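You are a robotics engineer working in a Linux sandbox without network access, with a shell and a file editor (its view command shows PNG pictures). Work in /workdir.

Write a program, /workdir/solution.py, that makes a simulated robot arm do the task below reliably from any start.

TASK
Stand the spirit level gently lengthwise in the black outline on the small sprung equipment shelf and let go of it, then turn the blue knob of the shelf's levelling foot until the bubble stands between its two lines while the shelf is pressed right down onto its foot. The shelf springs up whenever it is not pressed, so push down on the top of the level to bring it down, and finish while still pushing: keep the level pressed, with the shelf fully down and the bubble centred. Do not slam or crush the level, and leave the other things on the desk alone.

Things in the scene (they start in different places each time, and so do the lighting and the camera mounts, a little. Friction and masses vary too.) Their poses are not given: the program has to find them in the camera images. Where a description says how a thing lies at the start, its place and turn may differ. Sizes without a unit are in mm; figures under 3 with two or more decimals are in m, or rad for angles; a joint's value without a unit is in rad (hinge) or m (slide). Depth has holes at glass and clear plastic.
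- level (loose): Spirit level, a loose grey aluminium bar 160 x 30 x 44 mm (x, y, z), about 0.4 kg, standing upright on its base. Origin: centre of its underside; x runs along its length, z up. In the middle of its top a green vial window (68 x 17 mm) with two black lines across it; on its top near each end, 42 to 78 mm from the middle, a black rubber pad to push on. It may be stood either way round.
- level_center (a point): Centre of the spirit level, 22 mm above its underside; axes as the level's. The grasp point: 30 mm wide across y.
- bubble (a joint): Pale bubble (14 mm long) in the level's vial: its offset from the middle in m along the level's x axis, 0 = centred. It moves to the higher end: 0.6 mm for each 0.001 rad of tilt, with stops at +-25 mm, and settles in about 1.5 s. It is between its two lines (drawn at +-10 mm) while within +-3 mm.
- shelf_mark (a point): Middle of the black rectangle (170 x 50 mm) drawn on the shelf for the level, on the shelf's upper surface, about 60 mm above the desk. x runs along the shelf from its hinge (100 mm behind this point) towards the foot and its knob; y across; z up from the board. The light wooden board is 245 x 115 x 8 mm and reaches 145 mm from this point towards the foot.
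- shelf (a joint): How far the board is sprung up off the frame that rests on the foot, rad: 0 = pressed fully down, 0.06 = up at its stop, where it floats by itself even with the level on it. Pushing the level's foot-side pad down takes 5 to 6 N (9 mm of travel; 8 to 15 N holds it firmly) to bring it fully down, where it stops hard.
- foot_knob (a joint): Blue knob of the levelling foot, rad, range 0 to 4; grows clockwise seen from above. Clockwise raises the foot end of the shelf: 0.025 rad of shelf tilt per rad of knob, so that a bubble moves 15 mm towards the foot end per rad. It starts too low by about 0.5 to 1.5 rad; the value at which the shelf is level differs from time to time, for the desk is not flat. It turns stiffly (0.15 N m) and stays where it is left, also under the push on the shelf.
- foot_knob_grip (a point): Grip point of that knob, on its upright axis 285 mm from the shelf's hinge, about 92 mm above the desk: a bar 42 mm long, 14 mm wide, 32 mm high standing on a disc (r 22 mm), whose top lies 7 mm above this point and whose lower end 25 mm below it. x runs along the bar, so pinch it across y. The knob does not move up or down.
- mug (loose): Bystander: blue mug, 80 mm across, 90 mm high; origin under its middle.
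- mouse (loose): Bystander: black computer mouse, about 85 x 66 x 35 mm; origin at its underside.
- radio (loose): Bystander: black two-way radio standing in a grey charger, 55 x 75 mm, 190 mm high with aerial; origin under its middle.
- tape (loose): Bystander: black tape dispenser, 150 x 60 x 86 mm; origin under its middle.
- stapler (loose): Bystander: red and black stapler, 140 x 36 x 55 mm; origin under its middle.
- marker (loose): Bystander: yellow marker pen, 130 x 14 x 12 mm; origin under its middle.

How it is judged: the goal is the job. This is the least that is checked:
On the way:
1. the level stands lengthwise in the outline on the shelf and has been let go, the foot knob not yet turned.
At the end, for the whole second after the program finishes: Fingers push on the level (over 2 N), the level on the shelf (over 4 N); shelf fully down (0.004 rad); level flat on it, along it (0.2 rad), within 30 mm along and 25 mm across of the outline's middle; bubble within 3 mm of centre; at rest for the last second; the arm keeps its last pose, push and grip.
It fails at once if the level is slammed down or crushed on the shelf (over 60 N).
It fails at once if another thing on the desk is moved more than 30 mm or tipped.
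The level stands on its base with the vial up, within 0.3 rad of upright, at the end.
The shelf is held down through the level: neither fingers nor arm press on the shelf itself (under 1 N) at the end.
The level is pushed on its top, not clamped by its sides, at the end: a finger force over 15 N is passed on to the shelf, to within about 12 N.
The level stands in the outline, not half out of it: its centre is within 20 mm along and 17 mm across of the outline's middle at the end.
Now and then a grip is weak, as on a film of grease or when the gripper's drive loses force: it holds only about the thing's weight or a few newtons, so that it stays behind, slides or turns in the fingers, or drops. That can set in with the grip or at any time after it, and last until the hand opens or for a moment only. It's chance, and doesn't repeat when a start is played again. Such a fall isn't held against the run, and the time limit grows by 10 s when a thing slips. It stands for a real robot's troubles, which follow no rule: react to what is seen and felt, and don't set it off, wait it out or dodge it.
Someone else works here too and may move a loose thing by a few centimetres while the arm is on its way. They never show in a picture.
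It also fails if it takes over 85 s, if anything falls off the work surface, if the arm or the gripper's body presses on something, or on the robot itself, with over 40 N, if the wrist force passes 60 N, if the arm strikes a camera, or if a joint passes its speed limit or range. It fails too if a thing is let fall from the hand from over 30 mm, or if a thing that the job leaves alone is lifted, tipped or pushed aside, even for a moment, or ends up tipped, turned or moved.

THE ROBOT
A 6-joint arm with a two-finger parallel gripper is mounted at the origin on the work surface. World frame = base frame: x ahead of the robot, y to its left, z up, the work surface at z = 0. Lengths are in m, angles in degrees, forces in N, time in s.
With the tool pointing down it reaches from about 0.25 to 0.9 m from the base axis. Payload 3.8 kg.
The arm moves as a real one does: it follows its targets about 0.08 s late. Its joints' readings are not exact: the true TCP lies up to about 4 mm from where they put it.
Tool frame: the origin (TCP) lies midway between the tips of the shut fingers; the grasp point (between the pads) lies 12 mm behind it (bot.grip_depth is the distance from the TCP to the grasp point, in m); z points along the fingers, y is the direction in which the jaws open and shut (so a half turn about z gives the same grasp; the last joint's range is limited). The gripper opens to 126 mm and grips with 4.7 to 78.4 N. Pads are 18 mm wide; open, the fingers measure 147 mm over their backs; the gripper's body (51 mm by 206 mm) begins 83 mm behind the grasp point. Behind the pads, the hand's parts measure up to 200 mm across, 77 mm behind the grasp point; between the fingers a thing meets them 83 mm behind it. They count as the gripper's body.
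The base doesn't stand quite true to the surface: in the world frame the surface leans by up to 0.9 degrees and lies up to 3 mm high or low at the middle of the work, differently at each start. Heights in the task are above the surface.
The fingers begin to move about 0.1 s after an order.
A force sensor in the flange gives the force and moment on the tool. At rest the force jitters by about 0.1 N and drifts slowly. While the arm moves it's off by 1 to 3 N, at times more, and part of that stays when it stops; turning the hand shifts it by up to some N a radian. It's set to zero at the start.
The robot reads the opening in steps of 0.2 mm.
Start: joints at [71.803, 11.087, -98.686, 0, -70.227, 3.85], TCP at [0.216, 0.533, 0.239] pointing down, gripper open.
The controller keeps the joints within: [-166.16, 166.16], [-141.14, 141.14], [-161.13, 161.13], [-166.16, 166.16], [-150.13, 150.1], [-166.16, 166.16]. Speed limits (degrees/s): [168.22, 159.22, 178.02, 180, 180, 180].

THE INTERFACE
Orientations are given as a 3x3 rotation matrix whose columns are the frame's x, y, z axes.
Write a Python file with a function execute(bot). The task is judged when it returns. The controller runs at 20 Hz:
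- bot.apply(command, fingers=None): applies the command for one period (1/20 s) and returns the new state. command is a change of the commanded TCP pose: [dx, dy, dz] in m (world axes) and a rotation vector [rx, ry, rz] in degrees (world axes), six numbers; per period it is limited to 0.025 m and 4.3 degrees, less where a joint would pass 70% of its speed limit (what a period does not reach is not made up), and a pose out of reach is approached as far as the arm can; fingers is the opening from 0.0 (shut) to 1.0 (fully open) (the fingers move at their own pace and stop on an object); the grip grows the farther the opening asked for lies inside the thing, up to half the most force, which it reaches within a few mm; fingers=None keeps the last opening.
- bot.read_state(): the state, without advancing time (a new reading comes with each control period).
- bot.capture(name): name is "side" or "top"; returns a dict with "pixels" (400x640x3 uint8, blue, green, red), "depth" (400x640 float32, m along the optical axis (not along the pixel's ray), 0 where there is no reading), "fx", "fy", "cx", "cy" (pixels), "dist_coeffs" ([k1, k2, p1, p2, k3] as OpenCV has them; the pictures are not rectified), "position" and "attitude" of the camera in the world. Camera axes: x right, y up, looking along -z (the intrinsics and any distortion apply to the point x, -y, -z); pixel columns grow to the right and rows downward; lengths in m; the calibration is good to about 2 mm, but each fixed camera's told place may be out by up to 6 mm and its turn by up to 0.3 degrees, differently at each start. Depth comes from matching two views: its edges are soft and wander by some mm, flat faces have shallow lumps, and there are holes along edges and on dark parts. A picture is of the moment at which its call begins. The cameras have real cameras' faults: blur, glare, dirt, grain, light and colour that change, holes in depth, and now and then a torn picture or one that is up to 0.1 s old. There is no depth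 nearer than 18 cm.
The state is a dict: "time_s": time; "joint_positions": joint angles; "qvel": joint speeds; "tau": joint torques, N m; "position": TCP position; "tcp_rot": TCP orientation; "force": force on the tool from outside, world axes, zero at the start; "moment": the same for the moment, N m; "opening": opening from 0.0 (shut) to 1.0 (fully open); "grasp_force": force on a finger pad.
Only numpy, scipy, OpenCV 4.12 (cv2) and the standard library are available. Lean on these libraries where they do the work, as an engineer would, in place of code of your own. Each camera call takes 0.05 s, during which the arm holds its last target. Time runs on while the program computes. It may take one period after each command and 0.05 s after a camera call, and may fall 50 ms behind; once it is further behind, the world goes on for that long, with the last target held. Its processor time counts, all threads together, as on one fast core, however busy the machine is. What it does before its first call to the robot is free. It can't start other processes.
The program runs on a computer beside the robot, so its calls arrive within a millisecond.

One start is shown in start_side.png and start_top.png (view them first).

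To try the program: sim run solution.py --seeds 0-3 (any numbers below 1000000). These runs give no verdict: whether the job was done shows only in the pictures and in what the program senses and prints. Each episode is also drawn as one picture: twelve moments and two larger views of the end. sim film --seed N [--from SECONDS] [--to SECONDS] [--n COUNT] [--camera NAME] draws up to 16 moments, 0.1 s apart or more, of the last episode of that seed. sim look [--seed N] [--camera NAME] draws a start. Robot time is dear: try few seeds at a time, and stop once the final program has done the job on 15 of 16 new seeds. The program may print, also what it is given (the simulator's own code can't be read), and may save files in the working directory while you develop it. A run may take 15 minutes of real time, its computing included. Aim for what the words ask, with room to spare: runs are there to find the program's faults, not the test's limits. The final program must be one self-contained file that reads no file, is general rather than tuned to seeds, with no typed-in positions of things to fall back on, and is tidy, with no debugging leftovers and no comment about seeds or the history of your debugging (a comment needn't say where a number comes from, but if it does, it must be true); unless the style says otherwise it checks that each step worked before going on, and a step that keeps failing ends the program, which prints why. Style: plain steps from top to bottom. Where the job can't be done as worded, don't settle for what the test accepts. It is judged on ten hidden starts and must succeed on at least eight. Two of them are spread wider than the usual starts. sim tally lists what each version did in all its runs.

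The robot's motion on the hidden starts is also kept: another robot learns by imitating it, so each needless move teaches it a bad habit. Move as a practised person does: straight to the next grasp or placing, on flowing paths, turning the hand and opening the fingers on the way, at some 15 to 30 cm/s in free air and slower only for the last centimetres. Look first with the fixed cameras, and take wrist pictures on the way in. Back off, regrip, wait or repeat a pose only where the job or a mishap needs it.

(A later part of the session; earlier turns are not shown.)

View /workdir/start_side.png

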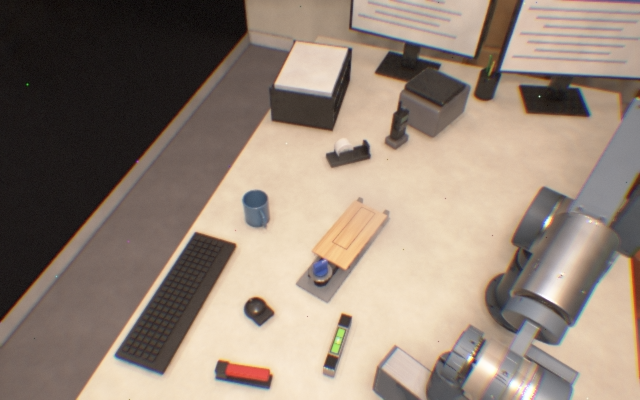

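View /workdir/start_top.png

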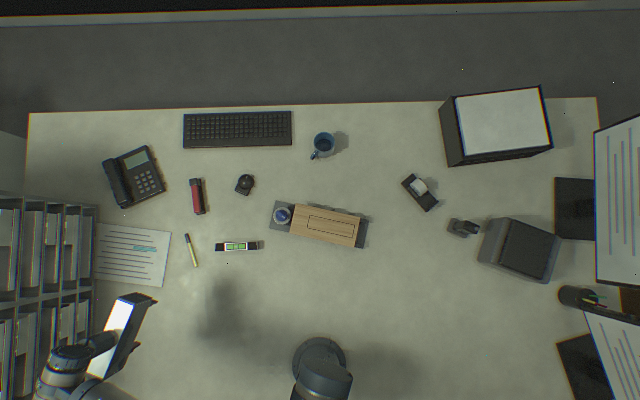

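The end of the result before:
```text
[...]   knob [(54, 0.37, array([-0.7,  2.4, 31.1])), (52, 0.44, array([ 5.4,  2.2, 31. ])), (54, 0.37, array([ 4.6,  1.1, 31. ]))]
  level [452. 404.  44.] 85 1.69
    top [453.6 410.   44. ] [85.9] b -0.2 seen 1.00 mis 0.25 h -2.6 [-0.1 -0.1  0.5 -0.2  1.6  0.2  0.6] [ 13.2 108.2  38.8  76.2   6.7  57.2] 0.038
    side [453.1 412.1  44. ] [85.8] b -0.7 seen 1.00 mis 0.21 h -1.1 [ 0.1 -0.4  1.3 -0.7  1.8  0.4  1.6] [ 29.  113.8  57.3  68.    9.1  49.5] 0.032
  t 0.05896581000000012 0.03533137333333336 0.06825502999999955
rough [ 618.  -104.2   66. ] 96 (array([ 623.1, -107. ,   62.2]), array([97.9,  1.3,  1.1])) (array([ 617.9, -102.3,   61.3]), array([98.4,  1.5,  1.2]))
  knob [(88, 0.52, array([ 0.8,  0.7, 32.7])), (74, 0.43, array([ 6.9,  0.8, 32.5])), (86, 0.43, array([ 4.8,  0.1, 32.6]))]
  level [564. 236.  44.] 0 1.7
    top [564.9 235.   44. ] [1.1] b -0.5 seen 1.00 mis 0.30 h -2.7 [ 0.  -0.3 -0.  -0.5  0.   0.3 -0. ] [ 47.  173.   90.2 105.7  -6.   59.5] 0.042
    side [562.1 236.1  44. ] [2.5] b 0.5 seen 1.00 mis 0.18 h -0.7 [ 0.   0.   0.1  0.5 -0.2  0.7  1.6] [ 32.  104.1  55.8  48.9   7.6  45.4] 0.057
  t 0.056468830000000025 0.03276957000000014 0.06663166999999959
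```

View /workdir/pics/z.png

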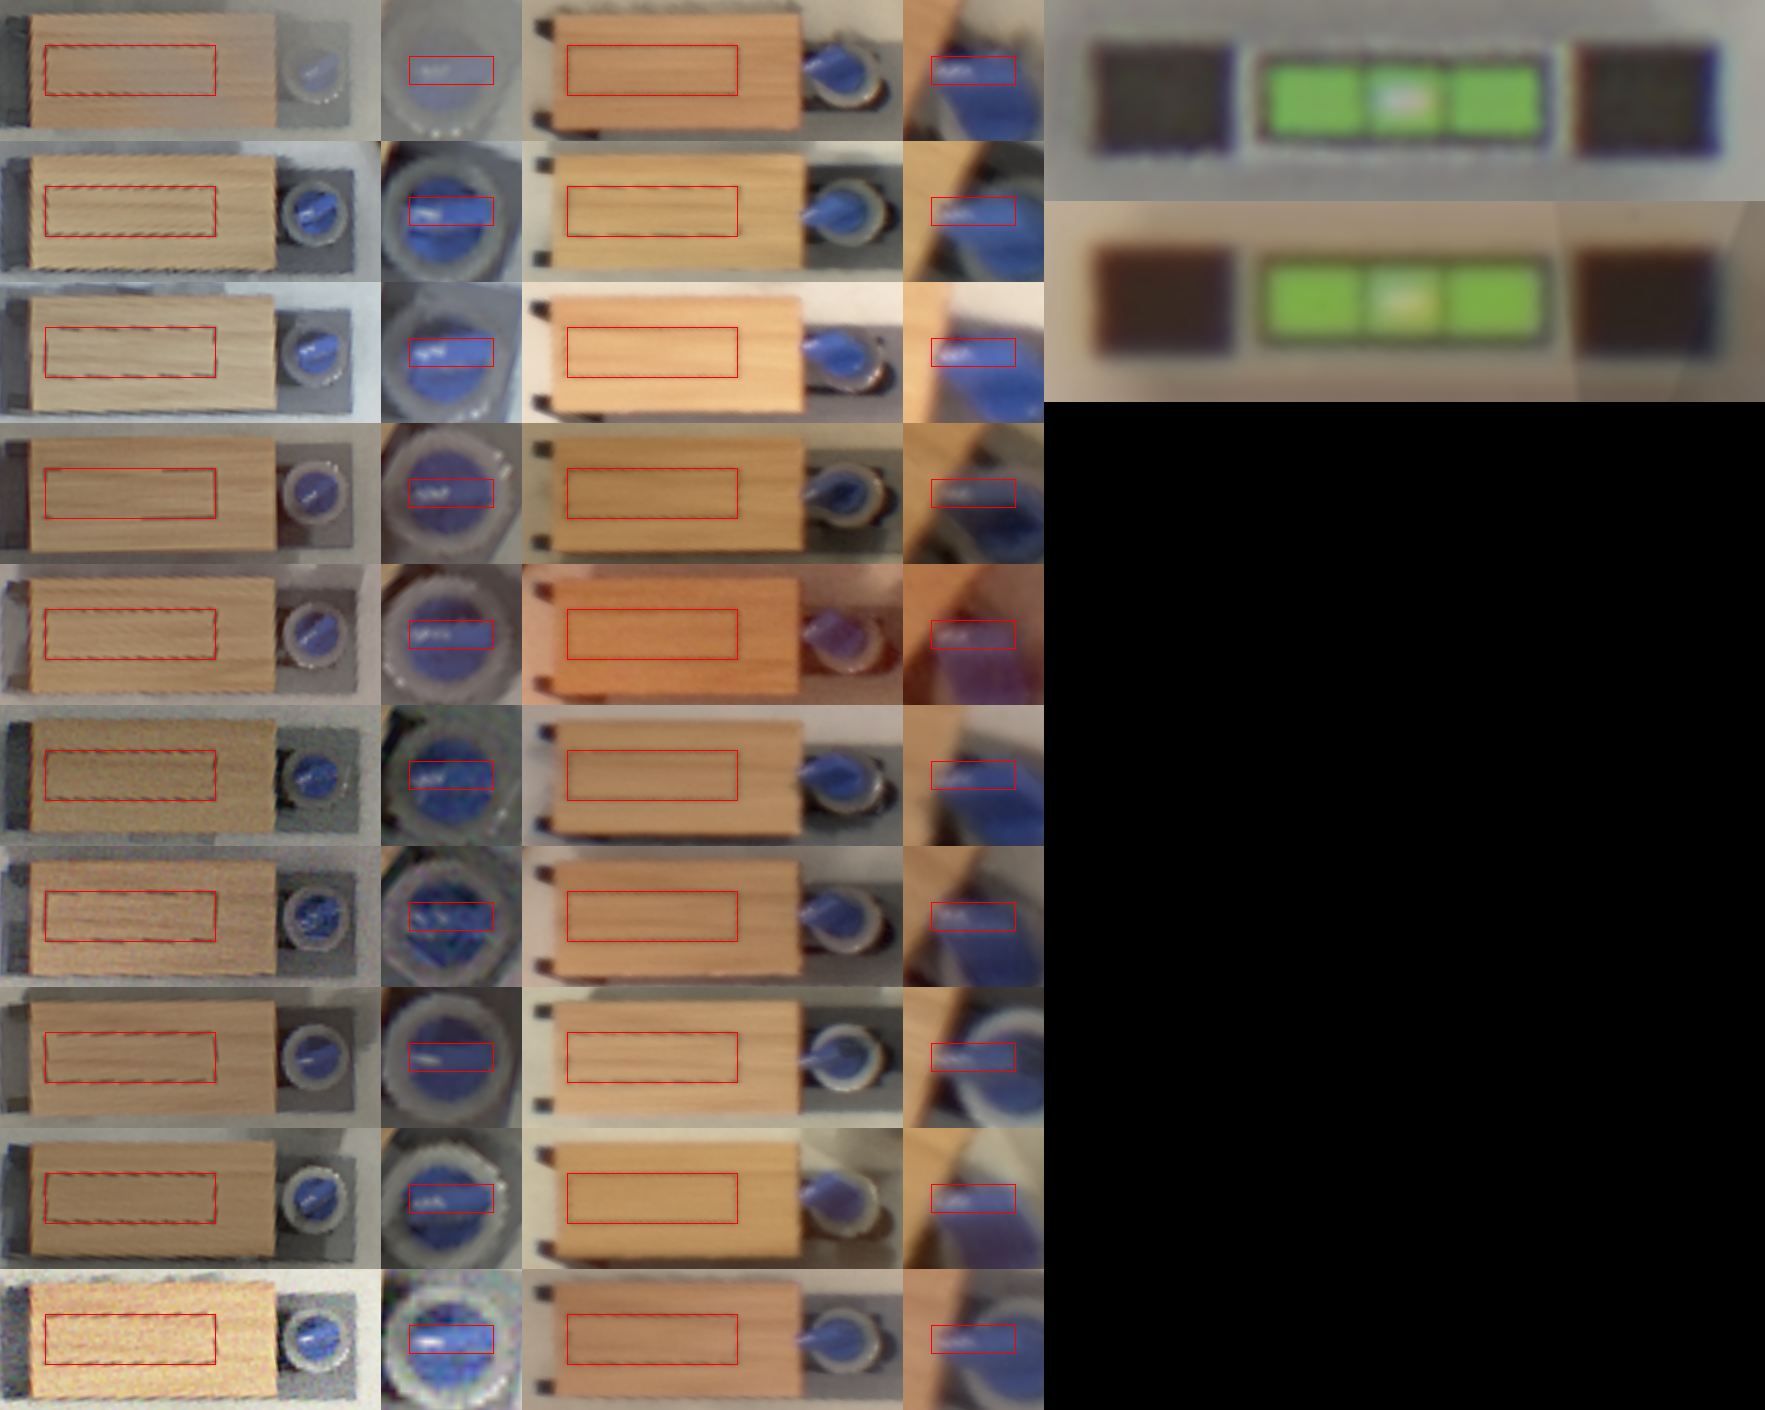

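```bash
cd /workdir; cat > p_arm.py <<'E'


# ---------------------------------------------------------------- the arm

PERIOD = 0.05
FULL_OPENING = 0.126
FINGERS_DOWN = np.diag([1.0, -1.0, -1.0])


def smoothstep(x):
    x = np.clip(x, 0, 1)
    return x * x * (3 - 2 * x)


def rounded_path(corners, radius):
    """Closely spaced points along a polyline whose corners are rounded, and their distances along it."""
    points = [corners[:1]]
    t = np.linspace(0, 1, 40)[:, None]
    for i in range(1, len(corners) - 1):
        ends = []
        for j in (i - 1, i + 1):
            leg = corners[j] - corners[i]
            share = 0.9 if j in (0, len(corners) - 1) else 0.5
            ends.append(corners[i] + leg * min(share, radius / max(np.linalg.norm(leg), 1e-9)))
        points.append((1 - t) ** 2 * ends[0] + 2 * t * (1 - t) * corners[i] + t ** 2 * ends[1])
    points = np.vstack(points + [corners[-1:]])
    along = np.r_[0, np.cumsum(np.linalg.norm(np.diff(points, axis=0), axis=1) + 1e-7)]
    even = np.linspace(0, along[-1], 200)
    return np.column_stack([np.interp(even, along, axis) for axis in points.T]), even


class Arm:
    """The robot, commanded and read in the desk frame."""

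    def __init__(self, bot, desk):
        self.bot, self.desk = bot, desk
        self.take(bot.read_state())
        self.target = self.pose

    def take(self, state):
        R = self.desk.R
        self.state = state
        self.pose = Pose(WORK_MIDDLE + (state["position"] - self.desk.p) @ R, R.T @ state["tcp_rot"])
        self.force = state["force"] @ R
        self.opening = state["opening"] * FULL_OPENING
        self.time = state["time_s"]

    def step(self, p=None, R=None, opening=None):
        """One control period towards the given target."""
        goal = Pose(self.target.p if p is None else p, self.target.R if R is None else R)
        spin = Rotation.from_matrix(goal.R @ self.target.R.T).as_rotvec(degrees=True)
        command = np.r_[self.desk.R @ (goal.p - self.target.p), self.desk.R @ spin]
        self.take(self.bot.apply(command, None if opening is None else opening / FULL_OPENING))
        self.target = goal

    def hold(self, seconds, opening=None):
        """Keep still; returns the mean force."""
        forces = []
        for _ in range(round(seconds / PERIOD)):
            self.step(opening=opening)
            forces.append(self.force)
        return np.mean(forces, 0)

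    def glide(self, points, R=None, opening=None, speed=0.28, end_speed=0.0, turn_span=(0.0, 1.0), radius=0.07,
              stop=None):
        """Flow through the points, turning the hand on the way. Returns False if `stop` ended the move."""
        accel, turn_rate = 0.7, np.radians(75)
        path, along = rounded_path(np.array([self.target.p, *points]), radius)
        start = self.target.R
        spin = Rotation.from_matrix((start if R is None else R) @ start.T).as_rotvec()
        turned = smoothstep((along / along[-1] - turn_span[0]) / (turn_span[1] - turn_span[0]))
        ds = along[1]
        bend = np.linalg.norm(np.gradient(np.gradient(path, ds, axis=0), ds, axis=0), axis=1)
        v = np.minimum(np.sqrt(1.5 * accel / (bend + 1e-6)), speed)
        v = np.minimum(v, turn_rate / (np.gradient(turned, ds) * np.linalg.norm(spin) + 1e-6))
        v[0], v[-1] = 0, min(end_speed, v[-1])
        gaps = 2 * accel * np.abs(along[:, None] - along)
        v = np.sqrt((v ** 2 + gaps).min(1))
        times = np.r_[0, np.cumsum(2 * ds / (v[1:] + v[:-1]))]
        for t in np.linspace(0, times[-1], int(np.ceil(times[-1] / PERIOD)) + 1)[1:]:
            p = np.array([np.interp(t, times, axis) for axis in path.T])
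            self.step(p, turn(spin, np.interp(t, times, turned)) @ start, opening)
            if stop is not None and stop():
                return False
        return True
E
cat > p_rec.py <<'E'

import pickle as _pk, os as _os, time as _tm
class _Rec:
    def __init__(s,bot): s.b=bot; s.log=[]; s.shots=[]; s.grip_depth=bot.grip_depth; s.cum=np.zeros(3)
    def read_state(s): return s.b.read_state()
    def apply(s,c,f=None):
        st=s.b.apply(c,f); s.cum=s.cum+c[:3]; s.log.append((np.array(c),f,st,s.cum)); return st
    def capture(s,n):
        t=s.b.read_state()['time_s']; c=s.b.capture(n); s.shots.append((n,c,t)); return c
_exec=execute
def execute(bot):
    r=_Rec(bot)
    try: _exec(r)
    finally:
        name='/workdir/data/run_%d.pkl'%(int(_tm.time()*1000)%10**9)
        _pk.dump((r.log,r.shots),open(name,'wb')); print(name)
E
cat > p_exp.py <<'E'

def down(yaw): return turn(UP,yaw)@FINGERS_DOWN
def execute(bot):
    np.set_printoptions(precision=2,suppress=True,linewidth=170)
    cams,desk,mark,_,_=survey(bot)
    my=yaw_of(mark.R); mark=Pose(mark.p,turn(UP,my)@turn([0,1,0],-.035))
    g,sc=search_level(cams[:1],flat_pose(WORK_MIDDLE,.044),*WORK_HALF)
    lv=fit_level(cams[0],g).pose
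    kc=moved(mark,KNOB_OFFSET).p; ky=find_knob_yaw(cams,kc)[0]
    arm=Arm(bot,desk)
    def P(*a): print('%.2f'%arm.time,*a)
    def see(tag,guess):
        for c in cams:
            c.shoot(); g2,sc=search_level([c],guess,.04,.04)
            g2=moved(g2,yaw=np.pi) if g2.R[:,0]@guess.R[:,0]<0 else g2
            s=fit_level(c,g2)
            P(tag,c.name,'%.2f'%sc,(g2.p-guess.p)@guess.R*1e3,s and ((s.pose.p-guess.p)@guess.R*1e3,'yaw %.1f b %.1f seen %.2f mis %.2f h %.1f'%(np.degrees(wrap(yaw_of(s.pose.R)-yaw_of(guess.R))),s.bubble*1e3,s.vial_seen,s.misfit,s.q[2]*1e3)))
    y=np.pi/2+wrap(yaw_of(lv.R)-np.pi/2,np.pi)
    arm.glide([lv.p+UP*.1,lv.p+UP*.03],down(y),.056,turn_span=(0,.85))
    see('hover',lv)
    arm.glide([lv.p-UP*.026],speed=.12)
    arm.hold(.6,0.02);P('grip',arm.opening,arm.state['grasp_force'])
    top=moved(mark,z=.044)
    arm.glide([np.r_[lv.p[:2],.145],np.r_[top.p[:2],.145],moved(top,z=-.026+.015).p],mark.R@FINGERS_DOWN,turn_span=(.15,.9),radius=.05)
    see('held',moved(top,z=.015))
    f0=arm.hold(.1)
    for i in range(60):
        arm.step(arm.target.p-UP*.00075)
        if arm.force[2]-f0[2]>3: break
    arm.hold(.3);P('contact',(arm.pose.p-top.p)*1e3,arm.force-f0)
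    arm.hold(.4,.05)
    k=np.r_[kc[:2],.082]; ky=my+wrap(ky-my,np.pi)
    arm.glide([np.r_[arm.target.p[:2],.14],np.r_[k[:2],.14],k],down(ky),.04,turn_span=(.2,.8),radius=.04)
    see('placed',top)
    f0=arm.hold(.1)
    for o in np.r_[np.arange(.04,.008,-.001),[.008]*6]:
        f=(arm.force-f0)*[1,1,0]
        arm.step(arm.target.p+np.clip(f*.00005,-.001,.001),opening=o)
    see('knob',top)
    for i in range(30):
        f=(arm.force-f0)*[1,1,0]
        arm.step(arm.target.p+np.clip(f*.00005,-.001,.001),down(ky-smoothstep((i+1)/30)*1.0))
    arm.hold(.2);P('knob at',(arm.pose.p-k)@mark.R*1e3)
    arm.hold(.3,.04)
    out=turn(UP,my)@[0,-1,0]; fw=turn(UP,my)@[1,0,0]
    def tilt(a,b):
        z=-(UP+np.tan(np.radians(a))*out+np.tan(np.radians(b))*fw);z/=np.linalg.norm(z)
        x=out-z*(out@z);x/=np.linalg.norm(x);return np.c_[x,np.cross(z,x),z]
    pad=moved(top,.06).p-out*.008
    arm.glide([np.r_[k[:2],.14],np.r_[pad[:2],.14],pad+UP*.015],tilt(22,0),turn_span=(.2,1),radius=.04)
    arm.hold(.6,0)
    see('22,0',top);P(arm.state['joint_positions'])
    for a,b in ((25,25),):
        arm.glide([arm.target.p+UP*.001],tilt(a,b));arm.hold(.1);see('%d,%d'%(a,b),top);P(arm.state['joint_positions'])
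    arm.glide([arm.target.p-UP*.001],tilt(22,0))
    f0=arm.hold(.3)
    for i in range(200):
        f=arm.force[2]-f0[2]
        if f>13: break
        arm.step(arm.target.p-UP*(.0005 if f<2 else .0002))
    for i in range(4):
        see('pressed',top);arm.hold(.2)
    P(arm.force-f0)
E
cat p_vision.py p_arm.py p_exp.py p_rec.py > dev.py; sim run dev.py --seeds 0; ls -t . pics | head
cat > lg.py <<'E'
import pickle,sys,glob,os,numpy as np
np.set_printoptions(precision=2,suppress=True,linewidth=190,floatmode='fixed')
f=sys.argv[1] if sys.argv[1]!='-' else max(glob.glob('data/run_*'),key=os.path.getmtime)
log,shots=pickle.load(open(f,'rb'));a,b=float(sys.argv[2]),float(sys.argv[3]);k=int(sys.argv[4]) if len(sys.argv)>4 else 1
p0=log[0][2]['position']
for c,fi,s,cum in log[::k]:
    if a<=s['time_s']<=b: print('%.2f'%s['time_s'],(s['position']*1e3).round(1),'err',((p0+cum-s['position'])*1e3).round(1),'F',s['force'],'Mz %.2f'%s['moment'][2],'o %s %.1f g %.1f'%(fi if fi is None else round(fi*126,1),s['opening']*126,s['grasp_force']))
E
```

```text
seed 0: ran (22.57 s, 0.62 s of it while the program computed)
  peaks (forces smoothed over 0.04 s; joint_speed as a share of its limit): {'wrist_N': 22.0, 'joint_speed': 0.56}
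  printed:
    2.23 hover top 0.58 [-4. -0.  0.] (array([-4.72, -5.72,  0.  ]), 'yaw -6.5 b -20.7 seen 0.39 mis 0.49 h -0.9')
    2.23 hover side 1.26 [12.  0.  0.] (array([1.09, 0.64, 0.  ]), 'yaw -1.1 b -0.6 seen 0.67 mis 0.19 h 0.5')
    3.67 grip 0.029761207989854155 38.985005021095276
    6.12 held top 0.18 [ -4. -36.  -0.] None
    6.12 held side 1.29 [8. 0. 0.] (array([2.89, 1.31, 0.  ]), 'yaw 0.2 b 23.2 seen 0.64 mis 0.20 h -0.8')
    7.77 contact [  0.57   0.38 -27.54] [-0.22  1.87  8.22]
    9.72 placed top 1.58 [-0.  4.  0.] (array([-0.18,  2.01,  0.  ]), 'yaw -0.9 b 25.7 seen 1.00 mis 0.28 h -2.3')
    9.72 placed side 1.73 [4. 4. 0.] (array([ 1.28,  2.36, -0.  ]), 'yaw -0.4 b 24.8 seen 1.00 mis 0.19 h -0.3')
    11.89 knob top 1.63 [-0.  4.  0.] (array([-0.16,  2.  ,  0.  ]), 'yaw -0.8 b 25.7 seen 1.00 mis 0.28 h -2.0')
    11.89 knob side 1.75 [-0.  4.  0.] (array([ 1.47,  2.5 , -0.  ]), 'yaw -0.4 b 24.7 seen 1.00 mis 0.19 h -0.1')
    13.75 knob at [ 0.51  0.22 -0.13]
    15.80 22,0 top 1.33 [-0.  4.  0.] (array([-1.75,  1.94, -0.  ]), 'yaw -1.2 b 25.1 seen 0.96 mis 0.31 h -0.9')
    15.80 22,0 side 1.64 [-4.  4. -0.] (array([-2.84,  1.34, -0.  ]), 'yaw -1.6 b 24.2 seen 0.74 mis 0.25 h 0.8')
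    15.80 [  2.1   29.77 -89.96   6.41 -81.7   13.43]
    16.48 25,25 top 1.56 [4. 4. 0.] (array([ 2.57,  2.9 , -0.  ]), 'yaw -0.5 b 25.7 seen 1.00 mis 0.26 h -2.5')
    16.48 25,25 side 1.70 [4. 4. 0.] (array([ 5.17,  3.6 , -0.  ]), 'yaw 0.1 b 22.8 seen 0.92 mis 0.18 h -0.9')
    16.48 [ 12.    36.82 -85.14  -9.12 -89.84  33.19]
    19.98 pressed top 1.33 [4. 4. 0.] (array([4.27, 3.24, 0.  ]), 'yaw -0.4 b 6.3 seen 0.94 mis 0.31 h -4.7')
    19.98 pressed side 1.72 [8. 8. 0.] (array([7.67, 4.64, 0.  ]), 'yaw 0.0 b 6.4 seen 0.85 mis 0.21 h -3.4')
    20.27 pressed top 1.33 [4. 4. 0.] (array([ 4.33,  3.21, -0.  ]), 'yaw -0.4 b 4.1 seen 0.92 mis 0.28 h -4.9')
    20.27 pressed side 1.71 [8. 8. 0.] (array([7.57, 4.69, 0.  ]), 'yaw 0.1 b 3.7 seen 0.83 mis 0.23 h -2.5')
    20.57 pressed top 1.31 [4. 4. 0.] (array([ 4.31,  3.22, -0.  ]), 'yaw -0.3 b 3.5 seen 0.85 mis 0.27 h -5.7')
    20.57 pressed side 1.76 [8. 8. 0.] (array([ 7.73,  4.68, -0.  ]), 'yaw 0.1 b 3.2 seen 0.84 mis 0.22 h -2.0')
    20.93 pressed top 1.30 [4. 4. 0.] (array([4.35, 3.22, 0.  ]), 'yaw -0.3 b 3.2 seen 0.88 mis 0.27 h -4.6')
    20.93 pressed side 1.74 [8. 8. 0.] (array([7.68, 4.69, 0.  ]), 'yaw 0.1 b 3.3 seen 0.87 mis 0.23 h -3.4')
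    21.27 [ 0.94  4.83 14.4 ]
    /workdir/data/run_217043169.pkl
seed 0 drawn, picture: /workdir/pics/film_11_0.png
1 run
pics:
film_11_0.png
z.png
all_side.png
all_top.png

.:
pics
data
dev.py
```

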